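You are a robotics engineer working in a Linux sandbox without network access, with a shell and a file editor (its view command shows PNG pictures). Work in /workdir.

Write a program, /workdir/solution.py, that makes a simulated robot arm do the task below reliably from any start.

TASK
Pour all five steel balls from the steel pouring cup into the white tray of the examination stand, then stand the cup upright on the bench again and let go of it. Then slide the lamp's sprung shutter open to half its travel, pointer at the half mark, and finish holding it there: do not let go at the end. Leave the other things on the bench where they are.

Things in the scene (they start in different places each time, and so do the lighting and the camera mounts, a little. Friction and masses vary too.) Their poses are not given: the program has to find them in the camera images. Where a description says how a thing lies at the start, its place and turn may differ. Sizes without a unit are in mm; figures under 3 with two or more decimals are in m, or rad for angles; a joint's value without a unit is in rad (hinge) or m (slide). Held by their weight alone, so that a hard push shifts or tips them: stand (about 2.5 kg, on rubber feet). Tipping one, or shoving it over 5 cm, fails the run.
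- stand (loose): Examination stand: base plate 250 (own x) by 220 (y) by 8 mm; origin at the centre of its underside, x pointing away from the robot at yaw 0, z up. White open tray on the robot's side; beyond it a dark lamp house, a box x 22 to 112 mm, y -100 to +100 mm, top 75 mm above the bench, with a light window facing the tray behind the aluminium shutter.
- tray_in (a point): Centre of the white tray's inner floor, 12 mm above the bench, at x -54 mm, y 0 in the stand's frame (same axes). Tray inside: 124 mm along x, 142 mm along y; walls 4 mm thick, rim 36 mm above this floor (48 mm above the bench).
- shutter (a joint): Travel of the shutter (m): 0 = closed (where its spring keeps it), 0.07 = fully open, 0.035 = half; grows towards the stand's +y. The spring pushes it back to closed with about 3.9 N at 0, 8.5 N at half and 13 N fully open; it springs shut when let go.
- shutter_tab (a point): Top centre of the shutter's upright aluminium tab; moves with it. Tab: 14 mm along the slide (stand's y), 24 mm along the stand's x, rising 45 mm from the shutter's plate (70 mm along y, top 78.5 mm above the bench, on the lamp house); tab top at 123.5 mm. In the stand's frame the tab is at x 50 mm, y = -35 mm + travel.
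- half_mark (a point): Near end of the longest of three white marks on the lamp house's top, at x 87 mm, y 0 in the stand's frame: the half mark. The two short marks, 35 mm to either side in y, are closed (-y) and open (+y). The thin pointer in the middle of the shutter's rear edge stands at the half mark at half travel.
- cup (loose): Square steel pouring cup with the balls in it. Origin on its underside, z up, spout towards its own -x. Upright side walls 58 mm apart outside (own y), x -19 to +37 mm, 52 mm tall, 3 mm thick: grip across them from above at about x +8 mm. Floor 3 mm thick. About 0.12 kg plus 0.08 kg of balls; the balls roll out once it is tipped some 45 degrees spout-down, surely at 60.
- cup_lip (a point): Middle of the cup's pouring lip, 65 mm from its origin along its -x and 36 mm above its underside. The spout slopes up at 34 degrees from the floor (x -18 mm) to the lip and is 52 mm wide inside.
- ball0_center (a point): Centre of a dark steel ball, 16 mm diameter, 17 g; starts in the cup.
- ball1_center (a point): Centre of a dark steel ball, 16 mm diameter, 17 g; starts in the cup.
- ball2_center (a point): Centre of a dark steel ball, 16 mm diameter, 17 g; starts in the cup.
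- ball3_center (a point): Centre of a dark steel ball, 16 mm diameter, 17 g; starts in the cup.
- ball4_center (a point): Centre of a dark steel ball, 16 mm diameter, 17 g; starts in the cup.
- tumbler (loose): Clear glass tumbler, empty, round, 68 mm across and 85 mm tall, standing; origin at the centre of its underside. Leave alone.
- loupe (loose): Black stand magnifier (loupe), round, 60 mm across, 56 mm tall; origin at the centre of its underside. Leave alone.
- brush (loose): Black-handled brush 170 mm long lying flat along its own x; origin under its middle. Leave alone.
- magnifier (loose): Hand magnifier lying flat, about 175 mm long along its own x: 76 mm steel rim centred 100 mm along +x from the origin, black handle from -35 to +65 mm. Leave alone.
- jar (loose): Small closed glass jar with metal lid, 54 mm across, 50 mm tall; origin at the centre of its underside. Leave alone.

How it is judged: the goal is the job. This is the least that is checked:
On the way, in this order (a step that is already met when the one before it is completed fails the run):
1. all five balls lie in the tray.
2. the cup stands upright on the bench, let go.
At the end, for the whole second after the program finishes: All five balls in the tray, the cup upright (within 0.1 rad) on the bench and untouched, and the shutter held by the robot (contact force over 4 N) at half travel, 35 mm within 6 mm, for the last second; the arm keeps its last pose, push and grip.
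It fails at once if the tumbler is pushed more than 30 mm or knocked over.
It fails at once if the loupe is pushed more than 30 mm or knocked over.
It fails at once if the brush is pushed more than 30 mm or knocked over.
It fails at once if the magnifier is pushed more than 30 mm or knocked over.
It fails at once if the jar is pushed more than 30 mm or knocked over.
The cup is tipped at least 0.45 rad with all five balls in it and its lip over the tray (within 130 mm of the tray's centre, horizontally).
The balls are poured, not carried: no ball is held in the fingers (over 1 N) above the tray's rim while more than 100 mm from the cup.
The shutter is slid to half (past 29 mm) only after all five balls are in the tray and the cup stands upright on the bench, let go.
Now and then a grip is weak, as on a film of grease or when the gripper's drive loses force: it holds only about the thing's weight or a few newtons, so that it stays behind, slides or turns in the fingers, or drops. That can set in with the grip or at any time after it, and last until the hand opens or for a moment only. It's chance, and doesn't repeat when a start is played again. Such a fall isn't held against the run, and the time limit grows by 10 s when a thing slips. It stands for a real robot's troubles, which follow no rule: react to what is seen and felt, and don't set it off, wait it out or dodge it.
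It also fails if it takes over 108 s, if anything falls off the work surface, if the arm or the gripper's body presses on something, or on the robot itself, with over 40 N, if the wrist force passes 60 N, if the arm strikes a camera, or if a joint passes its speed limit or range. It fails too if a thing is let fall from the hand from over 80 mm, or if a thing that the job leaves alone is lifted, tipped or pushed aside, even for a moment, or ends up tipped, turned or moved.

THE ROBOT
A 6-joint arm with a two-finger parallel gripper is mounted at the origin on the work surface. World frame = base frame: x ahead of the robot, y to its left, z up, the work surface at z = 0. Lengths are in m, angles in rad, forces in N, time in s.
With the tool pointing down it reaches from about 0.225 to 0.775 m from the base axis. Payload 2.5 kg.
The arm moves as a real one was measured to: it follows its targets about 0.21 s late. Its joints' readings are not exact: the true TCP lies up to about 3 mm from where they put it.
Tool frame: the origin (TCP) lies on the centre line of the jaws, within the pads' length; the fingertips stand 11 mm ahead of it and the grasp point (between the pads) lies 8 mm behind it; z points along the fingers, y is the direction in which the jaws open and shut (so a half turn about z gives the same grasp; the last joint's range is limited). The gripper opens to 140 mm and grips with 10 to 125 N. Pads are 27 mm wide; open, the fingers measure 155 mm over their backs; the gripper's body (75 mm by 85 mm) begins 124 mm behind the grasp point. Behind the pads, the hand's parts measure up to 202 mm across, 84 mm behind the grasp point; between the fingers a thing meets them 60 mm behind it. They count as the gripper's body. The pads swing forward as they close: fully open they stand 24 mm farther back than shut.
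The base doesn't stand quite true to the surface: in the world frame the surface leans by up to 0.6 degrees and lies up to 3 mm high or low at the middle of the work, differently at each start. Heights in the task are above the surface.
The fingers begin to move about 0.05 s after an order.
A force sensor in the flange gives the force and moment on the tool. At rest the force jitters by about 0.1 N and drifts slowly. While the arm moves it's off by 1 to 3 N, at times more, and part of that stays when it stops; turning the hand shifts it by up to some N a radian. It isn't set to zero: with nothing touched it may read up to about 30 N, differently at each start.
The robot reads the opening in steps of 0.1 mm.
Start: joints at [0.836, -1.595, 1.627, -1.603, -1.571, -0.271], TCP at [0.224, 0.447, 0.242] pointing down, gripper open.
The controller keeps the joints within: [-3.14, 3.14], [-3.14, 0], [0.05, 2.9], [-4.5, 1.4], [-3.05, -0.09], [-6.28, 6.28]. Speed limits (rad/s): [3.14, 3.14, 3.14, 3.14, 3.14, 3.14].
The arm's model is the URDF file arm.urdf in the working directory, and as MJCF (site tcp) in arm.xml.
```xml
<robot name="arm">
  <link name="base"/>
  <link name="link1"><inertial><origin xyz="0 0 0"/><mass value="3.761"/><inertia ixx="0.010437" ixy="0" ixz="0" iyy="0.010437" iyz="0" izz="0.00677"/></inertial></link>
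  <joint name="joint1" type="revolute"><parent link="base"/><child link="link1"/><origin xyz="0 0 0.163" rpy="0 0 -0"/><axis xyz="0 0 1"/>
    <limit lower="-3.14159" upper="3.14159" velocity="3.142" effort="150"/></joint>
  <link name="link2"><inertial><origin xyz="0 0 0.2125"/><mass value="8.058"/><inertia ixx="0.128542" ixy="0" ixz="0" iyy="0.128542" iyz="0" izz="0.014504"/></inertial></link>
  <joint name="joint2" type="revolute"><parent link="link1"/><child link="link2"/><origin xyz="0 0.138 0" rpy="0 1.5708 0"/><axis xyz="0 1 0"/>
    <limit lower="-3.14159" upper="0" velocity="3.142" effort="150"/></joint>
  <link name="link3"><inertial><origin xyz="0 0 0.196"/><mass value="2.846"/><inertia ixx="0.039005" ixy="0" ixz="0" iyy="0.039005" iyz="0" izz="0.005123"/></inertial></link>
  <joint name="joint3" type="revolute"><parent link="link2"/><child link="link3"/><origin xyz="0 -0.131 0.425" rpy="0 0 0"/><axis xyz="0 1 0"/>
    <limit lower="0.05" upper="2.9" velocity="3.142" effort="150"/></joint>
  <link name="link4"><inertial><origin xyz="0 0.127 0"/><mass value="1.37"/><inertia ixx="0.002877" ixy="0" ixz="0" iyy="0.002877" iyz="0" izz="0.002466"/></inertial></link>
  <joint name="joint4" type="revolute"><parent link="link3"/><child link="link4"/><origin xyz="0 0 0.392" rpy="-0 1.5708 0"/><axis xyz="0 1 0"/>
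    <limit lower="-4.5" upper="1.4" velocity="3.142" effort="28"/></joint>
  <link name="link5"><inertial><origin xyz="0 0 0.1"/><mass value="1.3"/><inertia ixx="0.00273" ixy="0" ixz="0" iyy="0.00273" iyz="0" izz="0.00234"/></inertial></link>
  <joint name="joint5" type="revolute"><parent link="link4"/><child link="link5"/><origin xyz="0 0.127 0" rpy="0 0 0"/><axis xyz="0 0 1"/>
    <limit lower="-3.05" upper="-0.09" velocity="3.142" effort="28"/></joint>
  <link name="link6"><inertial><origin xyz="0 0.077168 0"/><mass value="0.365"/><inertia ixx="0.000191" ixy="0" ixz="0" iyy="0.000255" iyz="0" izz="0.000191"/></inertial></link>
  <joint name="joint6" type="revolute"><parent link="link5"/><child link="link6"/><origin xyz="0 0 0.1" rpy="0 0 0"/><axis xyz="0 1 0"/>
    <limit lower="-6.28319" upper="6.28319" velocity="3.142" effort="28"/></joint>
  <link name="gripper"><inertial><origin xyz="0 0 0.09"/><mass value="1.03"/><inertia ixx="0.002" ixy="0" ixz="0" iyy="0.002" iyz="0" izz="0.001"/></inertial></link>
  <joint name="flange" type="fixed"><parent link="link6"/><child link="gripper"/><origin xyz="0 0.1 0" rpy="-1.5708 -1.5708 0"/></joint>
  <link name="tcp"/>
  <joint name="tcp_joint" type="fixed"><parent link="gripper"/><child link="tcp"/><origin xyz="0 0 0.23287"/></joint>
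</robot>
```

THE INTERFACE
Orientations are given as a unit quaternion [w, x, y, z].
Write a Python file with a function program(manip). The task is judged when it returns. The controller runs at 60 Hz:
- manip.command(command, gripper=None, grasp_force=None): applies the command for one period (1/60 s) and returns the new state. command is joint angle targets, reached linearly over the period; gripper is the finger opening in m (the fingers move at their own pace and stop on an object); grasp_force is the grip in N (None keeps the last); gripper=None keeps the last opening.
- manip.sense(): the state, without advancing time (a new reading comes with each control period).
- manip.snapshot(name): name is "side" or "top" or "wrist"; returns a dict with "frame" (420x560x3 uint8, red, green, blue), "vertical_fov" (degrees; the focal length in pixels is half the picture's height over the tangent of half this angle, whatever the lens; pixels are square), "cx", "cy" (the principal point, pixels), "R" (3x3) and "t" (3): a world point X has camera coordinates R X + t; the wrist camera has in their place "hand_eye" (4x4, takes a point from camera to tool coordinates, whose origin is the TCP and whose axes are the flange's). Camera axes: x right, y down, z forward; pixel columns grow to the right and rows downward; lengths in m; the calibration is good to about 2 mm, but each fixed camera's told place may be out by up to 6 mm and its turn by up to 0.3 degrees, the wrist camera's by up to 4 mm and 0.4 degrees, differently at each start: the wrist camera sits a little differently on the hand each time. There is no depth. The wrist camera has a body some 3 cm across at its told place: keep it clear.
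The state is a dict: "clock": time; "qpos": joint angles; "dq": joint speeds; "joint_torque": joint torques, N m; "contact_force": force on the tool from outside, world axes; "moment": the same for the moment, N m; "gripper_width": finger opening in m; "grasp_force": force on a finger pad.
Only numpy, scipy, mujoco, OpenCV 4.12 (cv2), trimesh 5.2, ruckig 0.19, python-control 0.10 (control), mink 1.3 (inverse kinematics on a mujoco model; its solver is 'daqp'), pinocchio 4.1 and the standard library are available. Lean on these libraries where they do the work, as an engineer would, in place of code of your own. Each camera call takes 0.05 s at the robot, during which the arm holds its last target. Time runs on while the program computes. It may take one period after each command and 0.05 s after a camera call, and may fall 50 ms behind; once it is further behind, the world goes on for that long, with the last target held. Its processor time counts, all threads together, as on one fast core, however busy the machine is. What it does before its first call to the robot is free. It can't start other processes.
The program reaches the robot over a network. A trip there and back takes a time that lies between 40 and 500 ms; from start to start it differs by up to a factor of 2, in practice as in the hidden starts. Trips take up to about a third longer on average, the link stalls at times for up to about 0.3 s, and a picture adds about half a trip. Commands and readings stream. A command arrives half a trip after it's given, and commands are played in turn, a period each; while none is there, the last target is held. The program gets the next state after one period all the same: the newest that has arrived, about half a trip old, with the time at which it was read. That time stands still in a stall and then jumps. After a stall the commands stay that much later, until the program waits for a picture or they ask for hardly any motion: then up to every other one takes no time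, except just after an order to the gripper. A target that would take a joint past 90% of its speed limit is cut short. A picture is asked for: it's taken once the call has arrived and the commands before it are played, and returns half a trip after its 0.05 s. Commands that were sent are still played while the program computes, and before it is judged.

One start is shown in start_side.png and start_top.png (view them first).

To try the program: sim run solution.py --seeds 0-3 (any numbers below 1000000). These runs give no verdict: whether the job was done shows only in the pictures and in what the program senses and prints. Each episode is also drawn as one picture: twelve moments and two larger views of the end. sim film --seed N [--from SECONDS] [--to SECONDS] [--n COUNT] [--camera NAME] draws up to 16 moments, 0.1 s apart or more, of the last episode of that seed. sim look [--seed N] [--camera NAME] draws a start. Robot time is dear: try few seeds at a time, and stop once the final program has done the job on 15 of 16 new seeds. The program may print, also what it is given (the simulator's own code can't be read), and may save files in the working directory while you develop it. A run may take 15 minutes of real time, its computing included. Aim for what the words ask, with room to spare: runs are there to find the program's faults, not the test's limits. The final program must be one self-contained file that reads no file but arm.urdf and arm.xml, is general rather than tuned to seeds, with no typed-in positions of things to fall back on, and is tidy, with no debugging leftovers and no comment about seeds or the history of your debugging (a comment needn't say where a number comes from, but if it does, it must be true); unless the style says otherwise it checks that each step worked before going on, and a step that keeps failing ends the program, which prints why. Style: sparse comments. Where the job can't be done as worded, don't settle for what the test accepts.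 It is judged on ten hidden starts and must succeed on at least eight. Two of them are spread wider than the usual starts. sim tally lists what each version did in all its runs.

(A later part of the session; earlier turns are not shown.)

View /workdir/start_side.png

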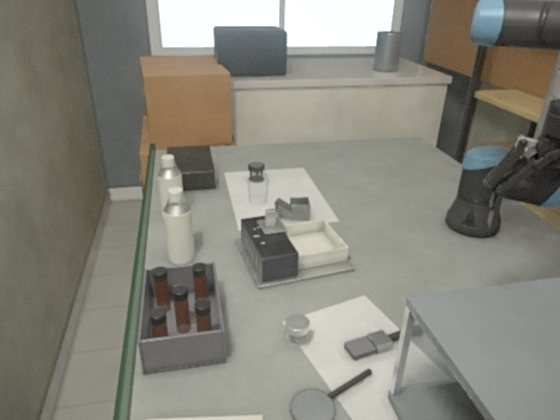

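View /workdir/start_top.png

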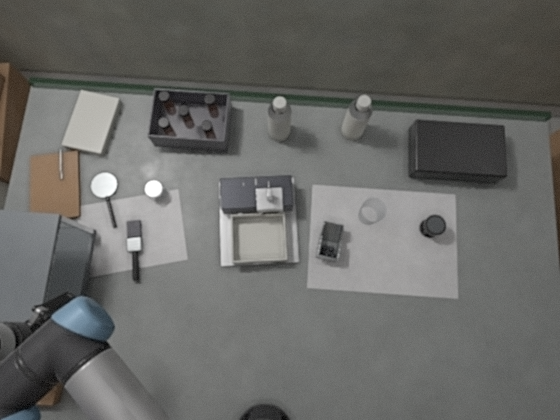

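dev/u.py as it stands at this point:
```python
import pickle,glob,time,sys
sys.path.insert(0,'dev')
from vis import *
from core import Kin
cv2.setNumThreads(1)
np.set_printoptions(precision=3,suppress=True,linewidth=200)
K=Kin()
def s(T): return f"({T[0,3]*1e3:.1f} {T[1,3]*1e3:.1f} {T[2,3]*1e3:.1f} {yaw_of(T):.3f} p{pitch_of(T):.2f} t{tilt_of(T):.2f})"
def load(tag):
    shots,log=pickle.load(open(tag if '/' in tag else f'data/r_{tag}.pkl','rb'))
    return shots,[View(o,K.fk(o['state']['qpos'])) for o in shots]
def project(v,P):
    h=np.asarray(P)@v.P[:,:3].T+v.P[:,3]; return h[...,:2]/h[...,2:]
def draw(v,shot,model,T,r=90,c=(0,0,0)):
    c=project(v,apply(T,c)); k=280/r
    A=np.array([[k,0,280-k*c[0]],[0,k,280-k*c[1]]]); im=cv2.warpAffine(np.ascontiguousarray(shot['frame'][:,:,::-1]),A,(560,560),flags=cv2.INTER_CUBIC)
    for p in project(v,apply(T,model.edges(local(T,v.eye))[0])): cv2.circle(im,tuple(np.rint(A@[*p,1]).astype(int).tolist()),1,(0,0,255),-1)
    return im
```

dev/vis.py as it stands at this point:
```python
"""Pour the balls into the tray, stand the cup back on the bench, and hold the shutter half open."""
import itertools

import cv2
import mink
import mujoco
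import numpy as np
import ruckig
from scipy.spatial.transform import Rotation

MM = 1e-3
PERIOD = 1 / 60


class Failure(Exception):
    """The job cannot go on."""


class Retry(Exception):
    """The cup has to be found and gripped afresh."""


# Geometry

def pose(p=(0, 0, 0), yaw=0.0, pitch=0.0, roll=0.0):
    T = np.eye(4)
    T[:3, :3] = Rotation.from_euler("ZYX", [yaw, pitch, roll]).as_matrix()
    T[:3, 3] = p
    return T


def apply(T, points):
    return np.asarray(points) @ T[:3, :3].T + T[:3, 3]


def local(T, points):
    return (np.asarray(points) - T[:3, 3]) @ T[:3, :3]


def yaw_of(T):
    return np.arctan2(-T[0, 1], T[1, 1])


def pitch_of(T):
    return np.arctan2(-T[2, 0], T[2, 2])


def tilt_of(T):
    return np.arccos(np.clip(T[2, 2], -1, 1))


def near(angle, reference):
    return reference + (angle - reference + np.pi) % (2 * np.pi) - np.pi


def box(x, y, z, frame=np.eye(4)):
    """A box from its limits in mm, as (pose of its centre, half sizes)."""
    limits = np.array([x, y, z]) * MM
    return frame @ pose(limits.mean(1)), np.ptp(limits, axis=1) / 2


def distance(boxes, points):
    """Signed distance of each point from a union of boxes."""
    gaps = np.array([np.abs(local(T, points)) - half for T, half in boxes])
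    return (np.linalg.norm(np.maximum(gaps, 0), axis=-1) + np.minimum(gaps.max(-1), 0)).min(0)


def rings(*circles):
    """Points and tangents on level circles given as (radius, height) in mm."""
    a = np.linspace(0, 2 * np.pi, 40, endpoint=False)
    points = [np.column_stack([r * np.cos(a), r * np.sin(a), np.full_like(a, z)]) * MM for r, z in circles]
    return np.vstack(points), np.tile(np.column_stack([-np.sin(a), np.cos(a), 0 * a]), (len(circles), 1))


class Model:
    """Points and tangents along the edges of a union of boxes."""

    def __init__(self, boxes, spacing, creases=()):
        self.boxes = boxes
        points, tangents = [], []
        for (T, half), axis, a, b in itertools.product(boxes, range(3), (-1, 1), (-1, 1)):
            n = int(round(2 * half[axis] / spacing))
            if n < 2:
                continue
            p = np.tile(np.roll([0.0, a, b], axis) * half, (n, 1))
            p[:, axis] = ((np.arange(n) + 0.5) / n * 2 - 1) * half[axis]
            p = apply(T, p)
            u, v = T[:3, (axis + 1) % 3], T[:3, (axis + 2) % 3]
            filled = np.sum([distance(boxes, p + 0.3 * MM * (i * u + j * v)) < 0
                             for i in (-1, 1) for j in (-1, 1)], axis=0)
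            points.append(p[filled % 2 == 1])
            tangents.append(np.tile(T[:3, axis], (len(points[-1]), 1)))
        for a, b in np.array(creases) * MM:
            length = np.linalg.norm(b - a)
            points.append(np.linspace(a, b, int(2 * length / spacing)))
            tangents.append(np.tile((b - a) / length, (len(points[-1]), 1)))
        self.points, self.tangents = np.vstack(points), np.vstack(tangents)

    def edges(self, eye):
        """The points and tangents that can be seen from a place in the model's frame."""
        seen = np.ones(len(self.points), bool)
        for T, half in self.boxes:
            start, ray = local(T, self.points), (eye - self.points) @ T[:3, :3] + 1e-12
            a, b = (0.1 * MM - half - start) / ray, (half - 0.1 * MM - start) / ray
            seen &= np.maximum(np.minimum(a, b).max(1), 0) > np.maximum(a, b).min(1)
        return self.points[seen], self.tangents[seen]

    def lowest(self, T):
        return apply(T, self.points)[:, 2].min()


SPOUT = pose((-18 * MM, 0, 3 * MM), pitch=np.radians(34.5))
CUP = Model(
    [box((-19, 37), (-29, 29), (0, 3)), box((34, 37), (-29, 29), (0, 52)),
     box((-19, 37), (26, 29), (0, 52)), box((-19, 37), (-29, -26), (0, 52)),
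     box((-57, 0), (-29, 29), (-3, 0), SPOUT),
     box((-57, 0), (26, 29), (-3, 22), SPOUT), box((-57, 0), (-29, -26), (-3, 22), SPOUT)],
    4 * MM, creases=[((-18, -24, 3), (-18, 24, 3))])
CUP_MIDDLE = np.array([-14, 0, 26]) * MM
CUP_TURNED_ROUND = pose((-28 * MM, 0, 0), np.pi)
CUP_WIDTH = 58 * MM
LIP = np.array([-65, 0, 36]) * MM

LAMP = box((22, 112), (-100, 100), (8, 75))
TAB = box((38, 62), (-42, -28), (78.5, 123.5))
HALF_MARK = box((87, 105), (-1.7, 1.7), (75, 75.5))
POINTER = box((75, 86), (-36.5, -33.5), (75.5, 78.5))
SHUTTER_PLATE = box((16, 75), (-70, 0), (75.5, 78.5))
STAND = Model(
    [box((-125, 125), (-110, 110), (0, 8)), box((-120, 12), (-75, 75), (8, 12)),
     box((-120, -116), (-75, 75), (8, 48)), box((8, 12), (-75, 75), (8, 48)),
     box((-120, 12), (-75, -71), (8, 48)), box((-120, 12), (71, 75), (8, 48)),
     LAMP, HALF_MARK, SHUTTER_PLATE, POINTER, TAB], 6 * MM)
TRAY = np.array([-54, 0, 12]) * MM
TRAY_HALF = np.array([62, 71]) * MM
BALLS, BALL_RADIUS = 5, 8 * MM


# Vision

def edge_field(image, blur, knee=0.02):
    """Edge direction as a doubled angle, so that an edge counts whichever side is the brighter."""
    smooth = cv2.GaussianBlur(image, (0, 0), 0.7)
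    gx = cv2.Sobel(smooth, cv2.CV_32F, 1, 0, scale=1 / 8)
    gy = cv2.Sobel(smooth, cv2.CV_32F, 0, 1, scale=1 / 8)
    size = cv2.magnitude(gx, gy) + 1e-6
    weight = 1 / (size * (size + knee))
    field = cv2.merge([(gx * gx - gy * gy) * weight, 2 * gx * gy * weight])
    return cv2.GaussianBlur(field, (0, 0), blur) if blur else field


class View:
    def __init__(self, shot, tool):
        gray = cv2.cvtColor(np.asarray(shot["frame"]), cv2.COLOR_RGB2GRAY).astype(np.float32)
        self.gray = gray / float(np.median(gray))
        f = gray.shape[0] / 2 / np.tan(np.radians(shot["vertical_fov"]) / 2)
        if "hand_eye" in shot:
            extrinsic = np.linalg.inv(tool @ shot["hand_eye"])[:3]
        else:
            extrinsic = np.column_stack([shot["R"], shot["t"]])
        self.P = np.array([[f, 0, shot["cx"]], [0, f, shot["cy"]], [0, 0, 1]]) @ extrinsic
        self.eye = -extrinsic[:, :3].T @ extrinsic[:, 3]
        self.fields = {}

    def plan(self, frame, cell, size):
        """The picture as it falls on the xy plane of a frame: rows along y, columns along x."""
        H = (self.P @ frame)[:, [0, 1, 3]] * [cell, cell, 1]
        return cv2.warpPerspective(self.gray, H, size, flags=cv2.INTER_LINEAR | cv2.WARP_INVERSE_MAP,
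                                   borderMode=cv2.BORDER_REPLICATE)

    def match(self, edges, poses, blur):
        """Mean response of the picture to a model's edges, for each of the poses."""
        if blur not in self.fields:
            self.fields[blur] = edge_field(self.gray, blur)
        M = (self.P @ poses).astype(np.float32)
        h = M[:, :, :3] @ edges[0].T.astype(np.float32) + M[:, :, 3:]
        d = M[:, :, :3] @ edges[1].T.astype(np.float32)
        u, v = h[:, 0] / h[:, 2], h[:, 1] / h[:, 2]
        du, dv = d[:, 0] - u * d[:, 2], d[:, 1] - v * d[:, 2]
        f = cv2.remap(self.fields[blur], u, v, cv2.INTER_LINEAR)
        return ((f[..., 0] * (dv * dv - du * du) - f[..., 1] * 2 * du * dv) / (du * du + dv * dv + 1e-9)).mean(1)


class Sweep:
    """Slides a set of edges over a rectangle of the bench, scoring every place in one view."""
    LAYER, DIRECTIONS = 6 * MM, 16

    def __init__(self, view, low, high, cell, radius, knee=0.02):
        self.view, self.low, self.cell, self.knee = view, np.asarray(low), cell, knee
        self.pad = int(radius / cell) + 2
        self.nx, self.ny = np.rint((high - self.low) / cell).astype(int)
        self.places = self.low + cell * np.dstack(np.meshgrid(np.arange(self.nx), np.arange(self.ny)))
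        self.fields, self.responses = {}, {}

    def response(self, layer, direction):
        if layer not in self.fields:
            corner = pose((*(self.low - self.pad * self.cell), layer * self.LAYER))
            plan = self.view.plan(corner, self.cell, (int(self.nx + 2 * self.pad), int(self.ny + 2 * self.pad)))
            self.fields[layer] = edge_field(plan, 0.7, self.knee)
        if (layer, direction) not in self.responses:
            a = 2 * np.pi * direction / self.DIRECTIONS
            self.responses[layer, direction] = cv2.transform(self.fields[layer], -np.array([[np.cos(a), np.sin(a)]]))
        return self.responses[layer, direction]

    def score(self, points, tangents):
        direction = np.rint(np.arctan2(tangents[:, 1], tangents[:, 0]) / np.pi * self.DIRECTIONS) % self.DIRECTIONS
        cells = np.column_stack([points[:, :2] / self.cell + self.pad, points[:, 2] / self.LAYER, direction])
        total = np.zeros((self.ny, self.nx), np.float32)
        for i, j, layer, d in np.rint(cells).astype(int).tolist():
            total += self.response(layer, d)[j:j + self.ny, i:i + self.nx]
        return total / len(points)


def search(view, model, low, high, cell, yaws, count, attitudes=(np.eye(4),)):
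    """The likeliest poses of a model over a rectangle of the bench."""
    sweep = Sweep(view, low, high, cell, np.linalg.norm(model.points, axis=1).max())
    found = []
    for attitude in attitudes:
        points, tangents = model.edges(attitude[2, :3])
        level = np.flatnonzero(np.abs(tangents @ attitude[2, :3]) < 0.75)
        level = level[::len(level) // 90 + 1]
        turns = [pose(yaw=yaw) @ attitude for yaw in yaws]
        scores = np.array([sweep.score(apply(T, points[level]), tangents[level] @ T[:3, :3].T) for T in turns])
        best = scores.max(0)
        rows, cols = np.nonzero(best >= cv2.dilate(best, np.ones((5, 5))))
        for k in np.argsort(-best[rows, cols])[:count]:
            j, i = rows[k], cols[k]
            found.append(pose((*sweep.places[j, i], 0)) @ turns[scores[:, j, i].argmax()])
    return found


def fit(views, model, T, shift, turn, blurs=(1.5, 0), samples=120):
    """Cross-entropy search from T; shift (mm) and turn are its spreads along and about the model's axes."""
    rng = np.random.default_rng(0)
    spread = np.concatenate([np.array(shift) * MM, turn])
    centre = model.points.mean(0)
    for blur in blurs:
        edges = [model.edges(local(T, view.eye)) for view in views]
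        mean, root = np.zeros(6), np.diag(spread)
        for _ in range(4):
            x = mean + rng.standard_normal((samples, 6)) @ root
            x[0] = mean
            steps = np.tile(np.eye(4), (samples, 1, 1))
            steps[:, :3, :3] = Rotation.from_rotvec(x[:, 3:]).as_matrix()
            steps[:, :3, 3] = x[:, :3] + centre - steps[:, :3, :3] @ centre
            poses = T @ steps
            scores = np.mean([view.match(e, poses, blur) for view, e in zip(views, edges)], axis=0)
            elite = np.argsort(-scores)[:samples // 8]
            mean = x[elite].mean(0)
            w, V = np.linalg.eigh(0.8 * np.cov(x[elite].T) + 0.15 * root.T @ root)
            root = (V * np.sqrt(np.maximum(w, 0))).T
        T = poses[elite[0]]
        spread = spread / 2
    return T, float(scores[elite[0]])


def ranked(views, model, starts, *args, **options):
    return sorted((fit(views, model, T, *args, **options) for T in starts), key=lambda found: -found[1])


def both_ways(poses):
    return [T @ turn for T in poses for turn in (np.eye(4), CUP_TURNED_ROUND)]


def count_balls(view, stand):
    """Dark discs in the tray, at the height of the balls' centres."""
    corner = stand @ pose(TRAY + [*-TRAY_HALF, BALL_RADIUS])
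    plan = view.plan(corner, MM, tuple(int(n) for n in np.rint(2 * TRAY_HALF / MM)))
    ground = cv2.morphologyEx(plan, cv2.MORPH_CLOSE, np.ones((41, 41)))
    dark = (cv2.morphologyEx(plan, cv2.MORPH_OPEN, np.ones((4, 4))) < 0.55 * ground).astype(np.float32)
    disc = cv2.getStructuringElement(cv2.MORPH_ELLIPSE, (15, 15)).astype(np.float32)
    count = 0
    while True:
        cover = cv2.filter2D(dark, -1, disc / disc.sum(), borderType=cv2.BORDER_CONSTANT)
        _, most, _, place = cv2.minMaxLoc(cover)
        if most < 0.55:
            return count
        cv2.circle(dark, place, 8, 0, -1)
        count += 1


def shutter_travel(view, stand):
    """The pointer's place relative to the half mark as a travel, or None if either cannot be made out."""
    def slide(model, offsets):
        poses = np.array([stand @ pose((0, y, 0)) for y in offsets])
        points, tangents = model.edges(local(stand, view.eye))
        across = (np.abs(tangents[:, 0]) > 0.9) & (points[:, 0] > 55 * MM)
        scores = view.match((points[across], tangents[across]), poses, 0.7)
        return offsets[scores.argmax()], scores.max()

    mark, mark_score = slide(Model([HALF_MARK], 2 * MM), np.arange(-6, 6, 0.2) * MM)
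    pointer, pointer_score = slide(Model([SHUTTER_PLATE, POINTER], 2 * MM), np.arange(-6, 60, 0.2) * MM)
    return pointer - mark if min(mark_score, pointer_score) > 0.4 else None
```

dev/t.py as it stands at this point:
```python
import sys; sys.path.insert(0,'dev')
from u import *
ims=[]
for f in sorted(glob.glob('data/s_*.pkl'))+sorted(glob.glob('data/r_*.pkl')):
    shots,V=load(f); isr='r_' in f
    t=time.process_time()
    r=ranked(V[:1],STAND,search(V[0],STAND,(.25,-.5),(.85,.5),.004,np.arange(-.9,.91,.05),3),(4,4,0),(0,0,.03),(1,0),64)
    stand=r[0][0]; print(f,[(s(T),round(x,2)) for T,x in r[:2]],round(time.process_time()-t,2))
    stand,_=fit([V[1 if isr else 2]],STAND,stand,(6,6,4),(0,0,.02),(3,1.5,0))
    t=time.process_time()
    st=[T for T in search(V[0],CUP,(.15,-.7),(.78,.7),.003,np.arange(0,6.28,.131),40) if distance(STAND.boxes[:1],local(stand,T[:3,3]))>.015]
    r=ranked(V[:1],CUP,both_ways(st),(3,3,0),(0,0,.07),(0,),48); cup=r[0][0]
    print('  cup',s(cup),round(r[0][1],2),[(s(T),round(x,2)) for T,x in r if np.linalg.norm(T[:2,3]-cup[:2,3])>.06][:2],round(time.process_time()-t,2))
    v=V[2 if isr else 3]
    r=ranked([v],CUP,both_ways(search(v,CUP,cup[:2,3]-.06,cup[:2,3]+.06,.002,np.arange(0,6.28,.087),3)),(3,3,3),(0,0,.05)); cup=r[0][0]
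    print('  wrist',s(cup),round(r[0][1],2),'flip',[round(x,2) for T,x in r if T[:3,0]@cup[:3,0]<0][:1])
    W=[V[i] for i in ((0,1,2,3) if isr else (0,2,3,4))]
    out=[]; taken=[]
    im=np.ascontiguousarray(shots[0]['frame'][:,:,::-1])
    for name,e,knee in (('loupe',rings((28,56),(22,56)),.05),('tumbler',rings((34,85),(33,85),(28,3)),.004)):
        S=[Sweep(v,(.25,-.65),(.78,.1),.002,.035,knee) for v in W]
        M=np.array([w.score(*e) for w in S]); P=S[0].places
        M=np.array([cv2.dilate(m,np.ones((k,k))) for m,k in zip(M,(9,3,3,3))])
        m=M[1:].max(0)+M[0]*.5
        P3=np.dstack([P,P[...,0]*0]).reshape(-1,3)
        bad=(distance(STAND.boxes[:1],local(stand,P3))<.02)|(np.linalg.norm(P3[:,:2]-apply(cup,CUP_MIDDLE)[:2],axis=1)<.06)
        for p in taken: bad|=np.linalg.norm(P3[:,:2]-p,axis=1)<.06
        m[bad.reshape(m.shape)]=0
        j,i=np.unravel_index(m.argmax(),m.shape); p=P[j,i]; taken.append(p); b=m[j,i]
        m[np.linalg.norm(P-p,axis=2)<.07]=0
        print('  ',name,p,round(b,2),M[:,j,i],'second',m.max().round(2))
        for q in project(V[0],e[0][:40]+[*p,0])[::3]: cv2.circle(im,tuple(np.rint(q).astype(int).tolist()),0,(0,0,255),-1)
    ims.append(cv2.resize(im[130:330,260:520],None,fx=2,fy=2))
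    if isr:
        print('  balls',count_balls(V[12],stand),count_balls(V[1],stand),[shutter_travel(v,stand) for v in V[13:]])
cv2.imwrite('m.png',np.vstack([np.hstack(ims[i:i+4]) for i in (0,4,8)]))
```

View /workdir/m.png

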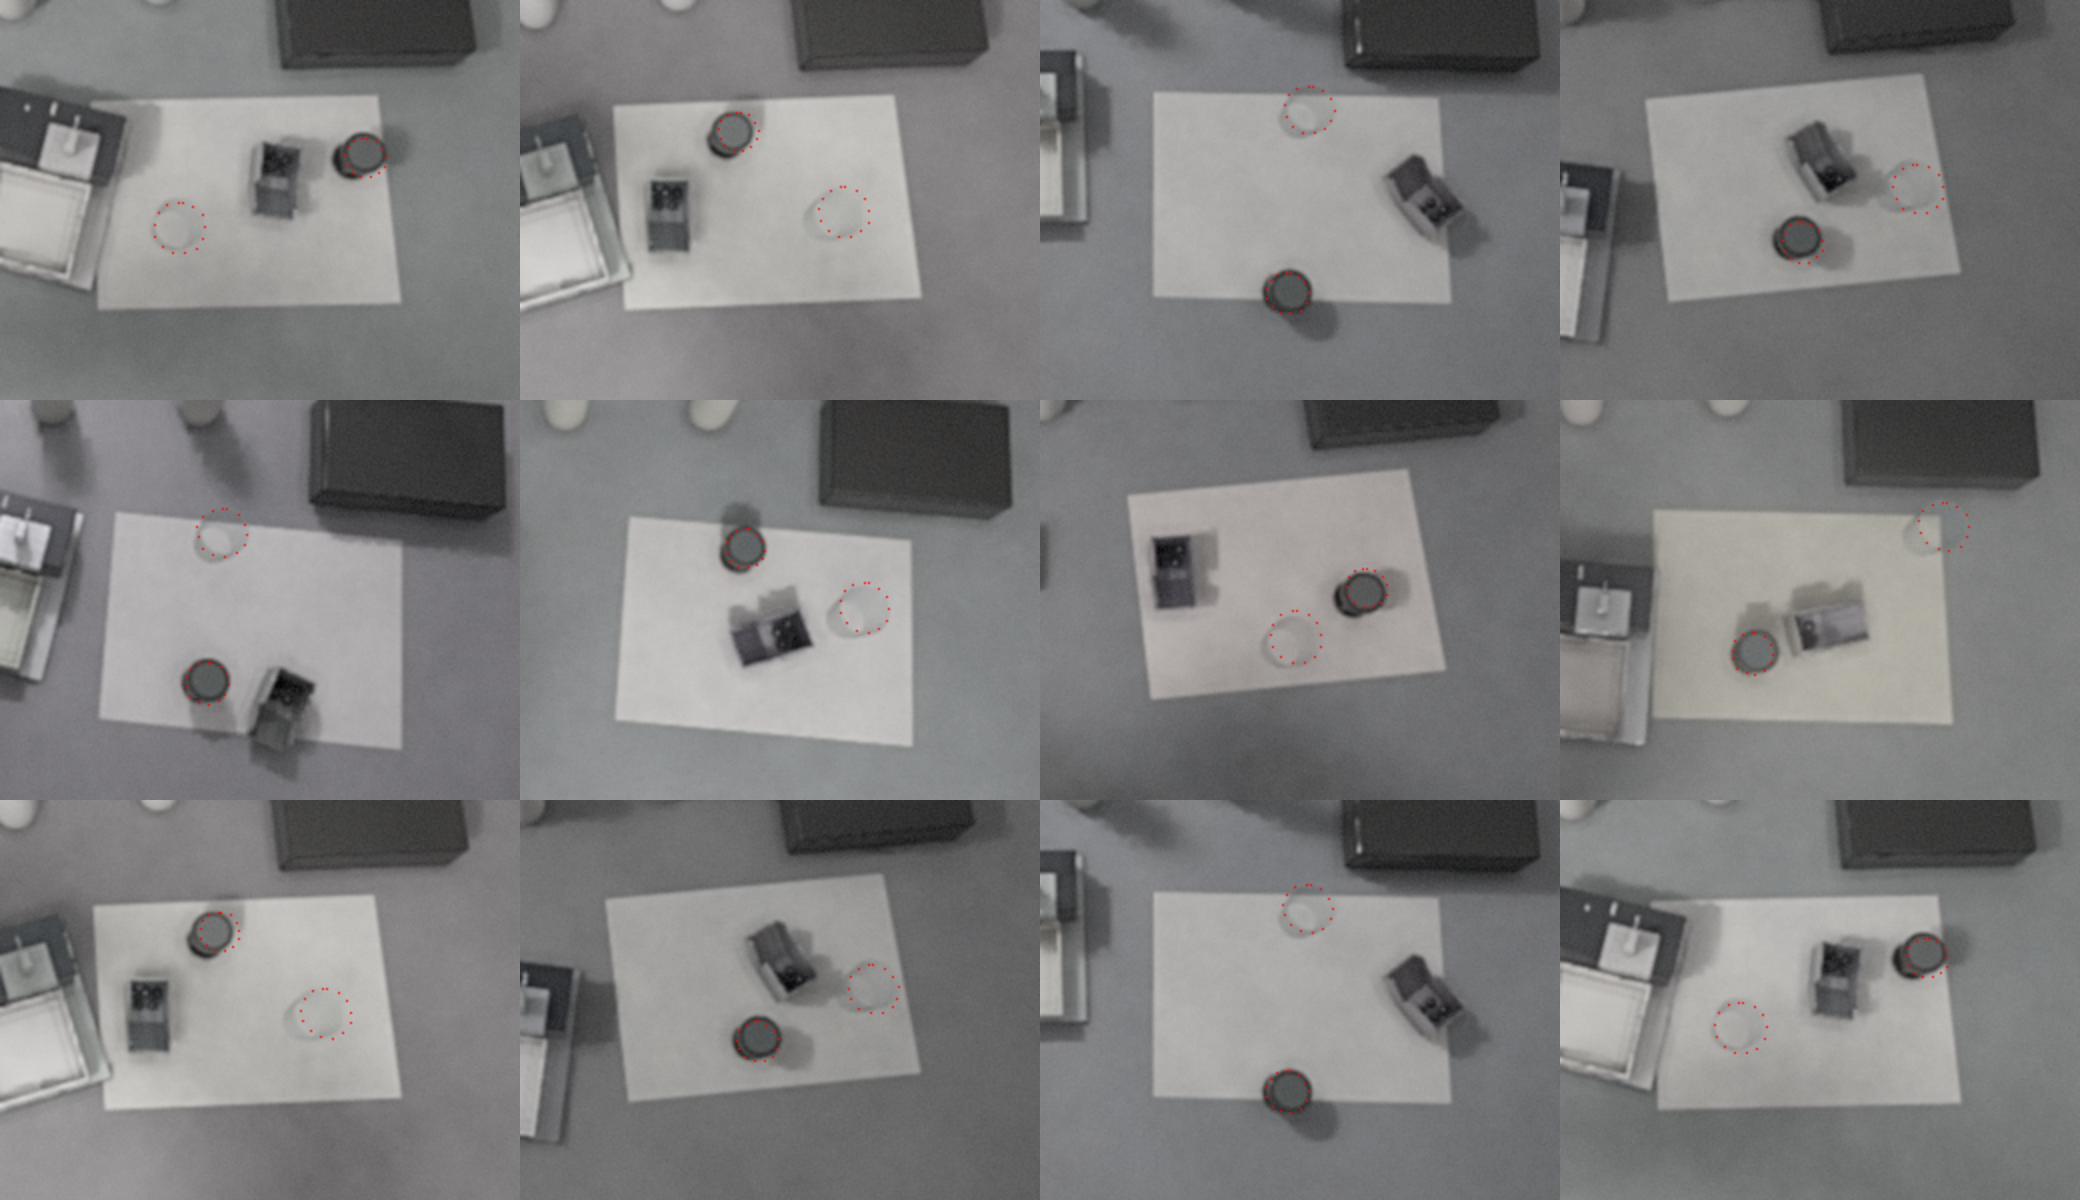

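```bash
cd /workdir; cat > dev/t.py <<'E'
import sys; sys.path.insert(0,'dev')
from u import *
rows=[]
def circ(plan):
    g=cv2.GaussianBlur(plan,(0,0),1.0)
    ground=cv2.morphologyEx(g,cv2.MORPH_OPEN,np.ones((5,5)))
    disc=cv2.getStructuringElement(cv2.MORPH_ELLIPSE,(11,11)).astype(np.float32)
    return cv2.filter2D(ground,-1,disc/disc.sum())/np.percentile(plan,75)
for f in sorted(glob.glob('data/r_*.pkl')):
    shots,V=load(f)
    r=ranked(V[:1],STAND,search(V[0],STAND,(.25,-.5),(.85,.5),.004,np.arange(-.9,.91,.05),3),(4,4,0),(0,0,.03),(1,0),64)
    stand,_=fit([V[1]],STAND,r[0][0],(6,6,4),(0,0,.02),(3,1.5,0))
    plan=V[12].plan(stand@pose(TRAY+[*-TRAY_HALF-.005,BALL_RADIUS]),MM,(134,152))
    c=circ(plan); cc=c.copy(); o=[]
    for k in range(8):
        m,_,p,_=cv2.minMaxLoc(cc); o.append(round(m,2)); cv2.circle(cc,p,13,9,-1)
    print(o)
    rows.append(cv2.resize(np.vstack([plan/plan.max(),c/c.max()])*255,None,fx=3,fy=3))
cv2.imwrite('m.png',np.hstack(rows).astype(np.uint8))
E
python dev/t.py
```

View /workdir/m.png

```text
[0.38, 0.4, 0.41, 0.43, 0.49, 0.49, 0.49, 0.5]
[0.29, 0.31, 0.33, 0.4, 0.43, 0.45, 0.46, 0.47]
[0.15, 0.26, 0.26, 0.27, 0.27, 0.31, 0.34, 0.35]
[0.19, 0.23, 0.23, 0.3, 0.32, 0.4, 0.42, 0.45]
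```

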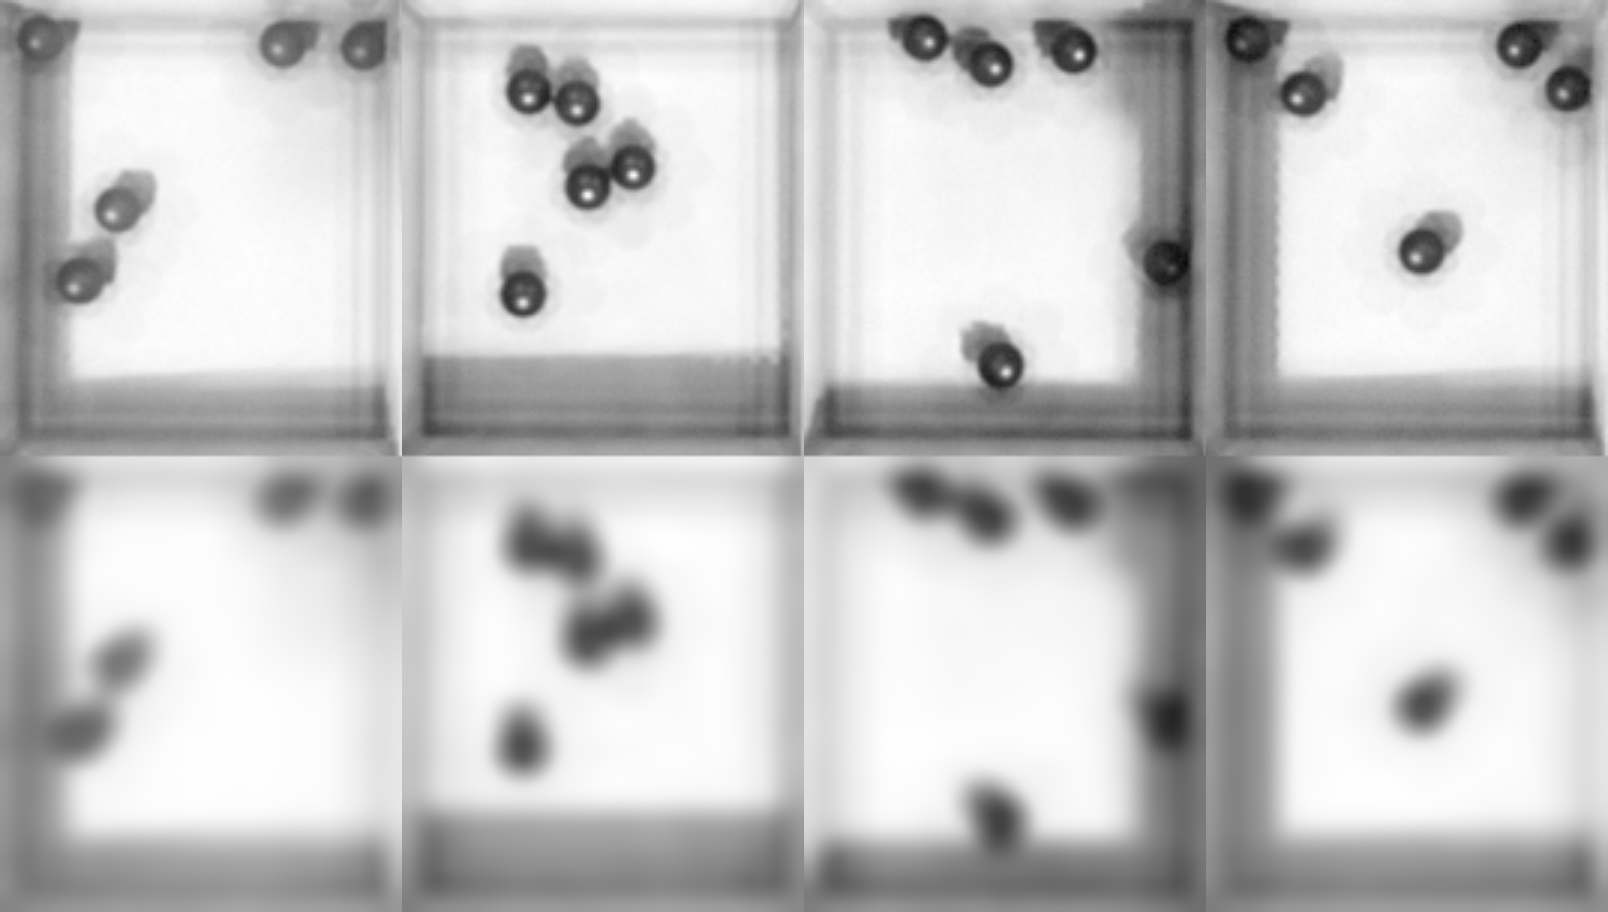

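```bash
cd /workdir; python - <<'E'
s=open('dev/vis.py').read()
a=s.index('def count_balls'); b=s.index('def shutter_travel')
s=s[:a]+'''def count_balls(view, stand):
    """Round outlines in the tray, of a ball's size and darker inside than outside."""
    half = TRAY_HALF + 6 * MM
    plan = view.plan(stand @ pose(TRAY + [*-half, BALL_RADIUS]), MM, tuple(int(n) for n in np.rint(2 * half / MM)))
    plan = cv2.GaussianBlur(np.log(plan + 0.1), (0, 0), 0.7)
    gx, gy = (cv2.Sobel(plan, cv2.CV_32F, *order, scale=1 / 8) for order in ((1, 0), (0, 1)))
    size = cv2.magnitude(gx, gy) + 0.03
    y, x = np.mgrid[-10:11, -10:11]
    r = np.hypot(x, y) + 1e-9
    ring = np.exp(-((r - BALL_RADIUS / MM + 0.3) / 0.9) ** 2)
    ring /= ring.sum()
    roundness = cv2.filter2D(gx / size, -1, ring * x / r) + cv2.filter2D(gy / size, -1, ring * y / r)
    for count in itertools.count():
        _, best, _, place = cv2.minMaxLoc(roundness)
        DBG.append(round(best,2))
        if best < THR:
            return count
        cv2.circle(roundness, place, 13, 0, -1)


'''+s[b:]
open('dev/vis.py','w').write(s+"\nDBG=[];THR=.22\n")
E
cat > dev/t.py <<'E'
import sys; sys.path.insert(0,'dev')
from u import *
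for f in sorted(glob.glob('data/r_*.pkl')):
    shots,V=load(f)
    r=ranked(V[:1],STAND,search(V[0],STAND,(.25,-.5),(.85,.5),.004,np.arange(-.9,.91,.05),3),(4,4,0),(0,0,.03),(1,0),64)
    stand,_=fit([V[1]],STAND,r[0][0],(6,6,4),(0,0,.02),(3,1.5,0))
    for i in (12,1): DBG.clear(); count_balls(V[i],stand); print(DBG[:9])
# heights of the furniture, from the two fixed cameras
shots,V=load(sorted(glob.glob('data/s_*.pkl'))[0])
cv2.imwrite('m.png',cv2.resize(np.hstack([shots[i]['frame'][:,:,::-1] for i in (0,1)]),None,fx=2,fy=2))
E
python dev/t.py
```

View /workdir/m.png

```text
[0.79, 0.78, 0.76, 0.75, 0.71, 0.49, 0.36, 0.35, 0.31]
[0.54, 0.48, 0.34, 0.34, 0.33, 0.32, 0.32, 0.31, 0.3]
[0.88, 0.83, 0.83, 0.83, 0.82, 0.45, 0.43, 0.42, 0.42]
[0.46, 0.42, 0.39, 0.38, 0.36, 0.31, 0.28, 0.28, 0.26]
[0.86, 0.86, 0.85, 0.84, 0.84, 0.57, 0.5, 0.46, 0.44]
[0.51, 0.47, 0.44, 0.35, 0.34, 0.33, 0.32, 0.31, 0.3]
[0.88, 0.87, 0.86, 0.86, 0.85, 0.53, 0.38, 0.31, 0.31]
[0.61, 0.49, 0.42, 0.34, 0.33, 0.32, 0.31, 0.31, 0.31]
```

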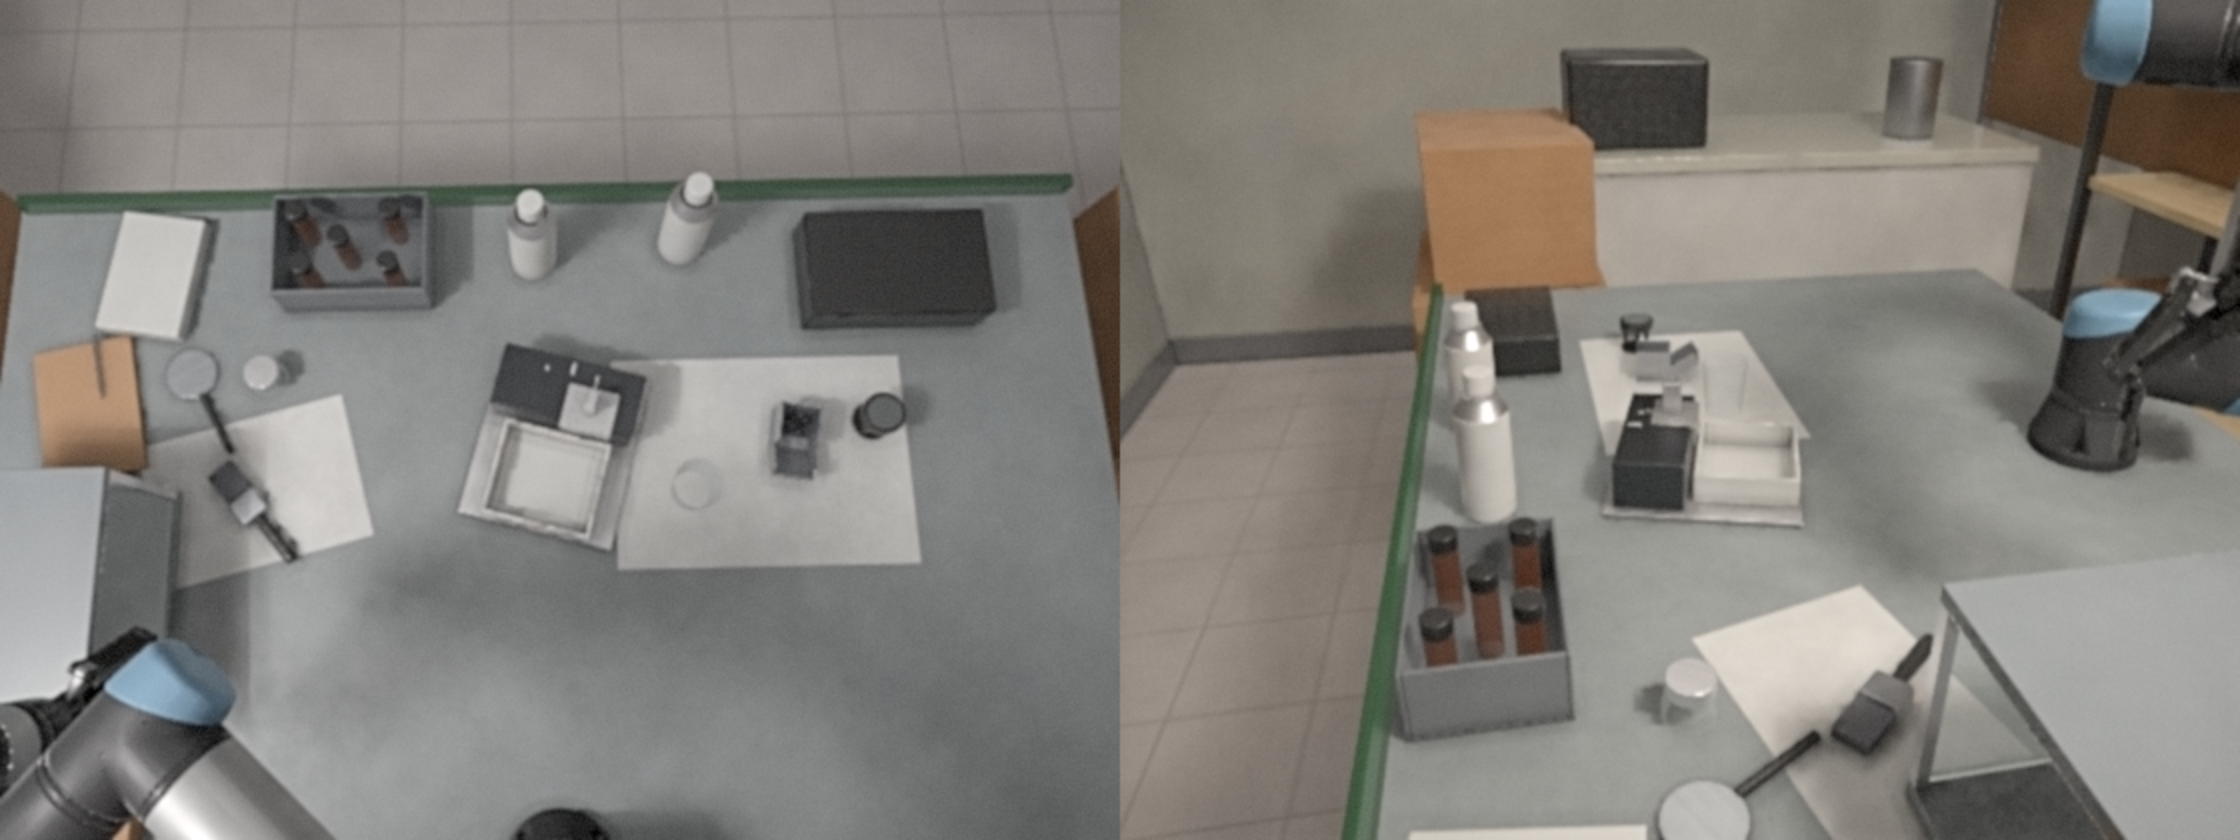

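```bash
cd /workdir; python - <<'E'
s=open('dev/vis.py').read()
s=s.replace('''    ring /= ring.sum()
    roundness = cv2.filter2D(gx / size, -1, ring * x / r) + cv2.filter2D(gy / size, -1, ring * y / r)
''','''    halves = [ring * (x * np.cos(a) + y * np.sin(a) > 0) for a in np.arange(8) * np.pi / 4]
    roundness = np.min([(cv2.filter2D(gx / size, -1, k * x / r) + cv2.filter2D(gy / size, -1, k * y / r)) / k.sum()
                        for k in halves], axis=0)
''').replace("THR=.22","THR=.12")
open('dev/vis.py','w').write(s)
E
cat >> dev/t.py <<'E'
for a,b in (((105,470),(825,590)),((530,203),(358,372)),((698,187),(344,308))):
    X=cv2.triangulatePoints(V[0].P,V[1].P,np.array(a)/2.,np.array(b)/2.); print((X[:3]/X[3]).T)
E
python dev/t.py
```

```text
[0.75, 0.75, 0.73, 0.69, 0.63, 0.33, 0.32, 0.3, 0.27]
[0.43, 0.33, 0.31, 0.3, 0.28, 0.28, 0.28, 0.28, 0.27]
[0.87, 0.8, 0.78, 0.77, 0.77, 0.35, 0.33, 0.31, 0.3]
[0.33, 0.31, 0.31, 0.26, 0.25, 0.25, 0.24, 0.23, 0.22]
[0.85, 0.83, 0.83, 0.83, 0.82, 0.42, 0.4, 0.4, 0.39]
[0.45, 0.35, 0.33, 0.3, 0.27, 0.27, 0.25, 0.24, 0.23]
[0.87, 0.86, 0.85, 0.82, 0.82, 0.39, 0.27, 0.26, 0.26]
[0.51, 0.35, 0.31, 0.31, 0.3, 0.29, 0.29, 0.28, 0.28]
[[0.501 0.522 0.22 ]]
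[[0.841 0.019 0.188]]
[[ 0.86  -0.2    0.185]]
```

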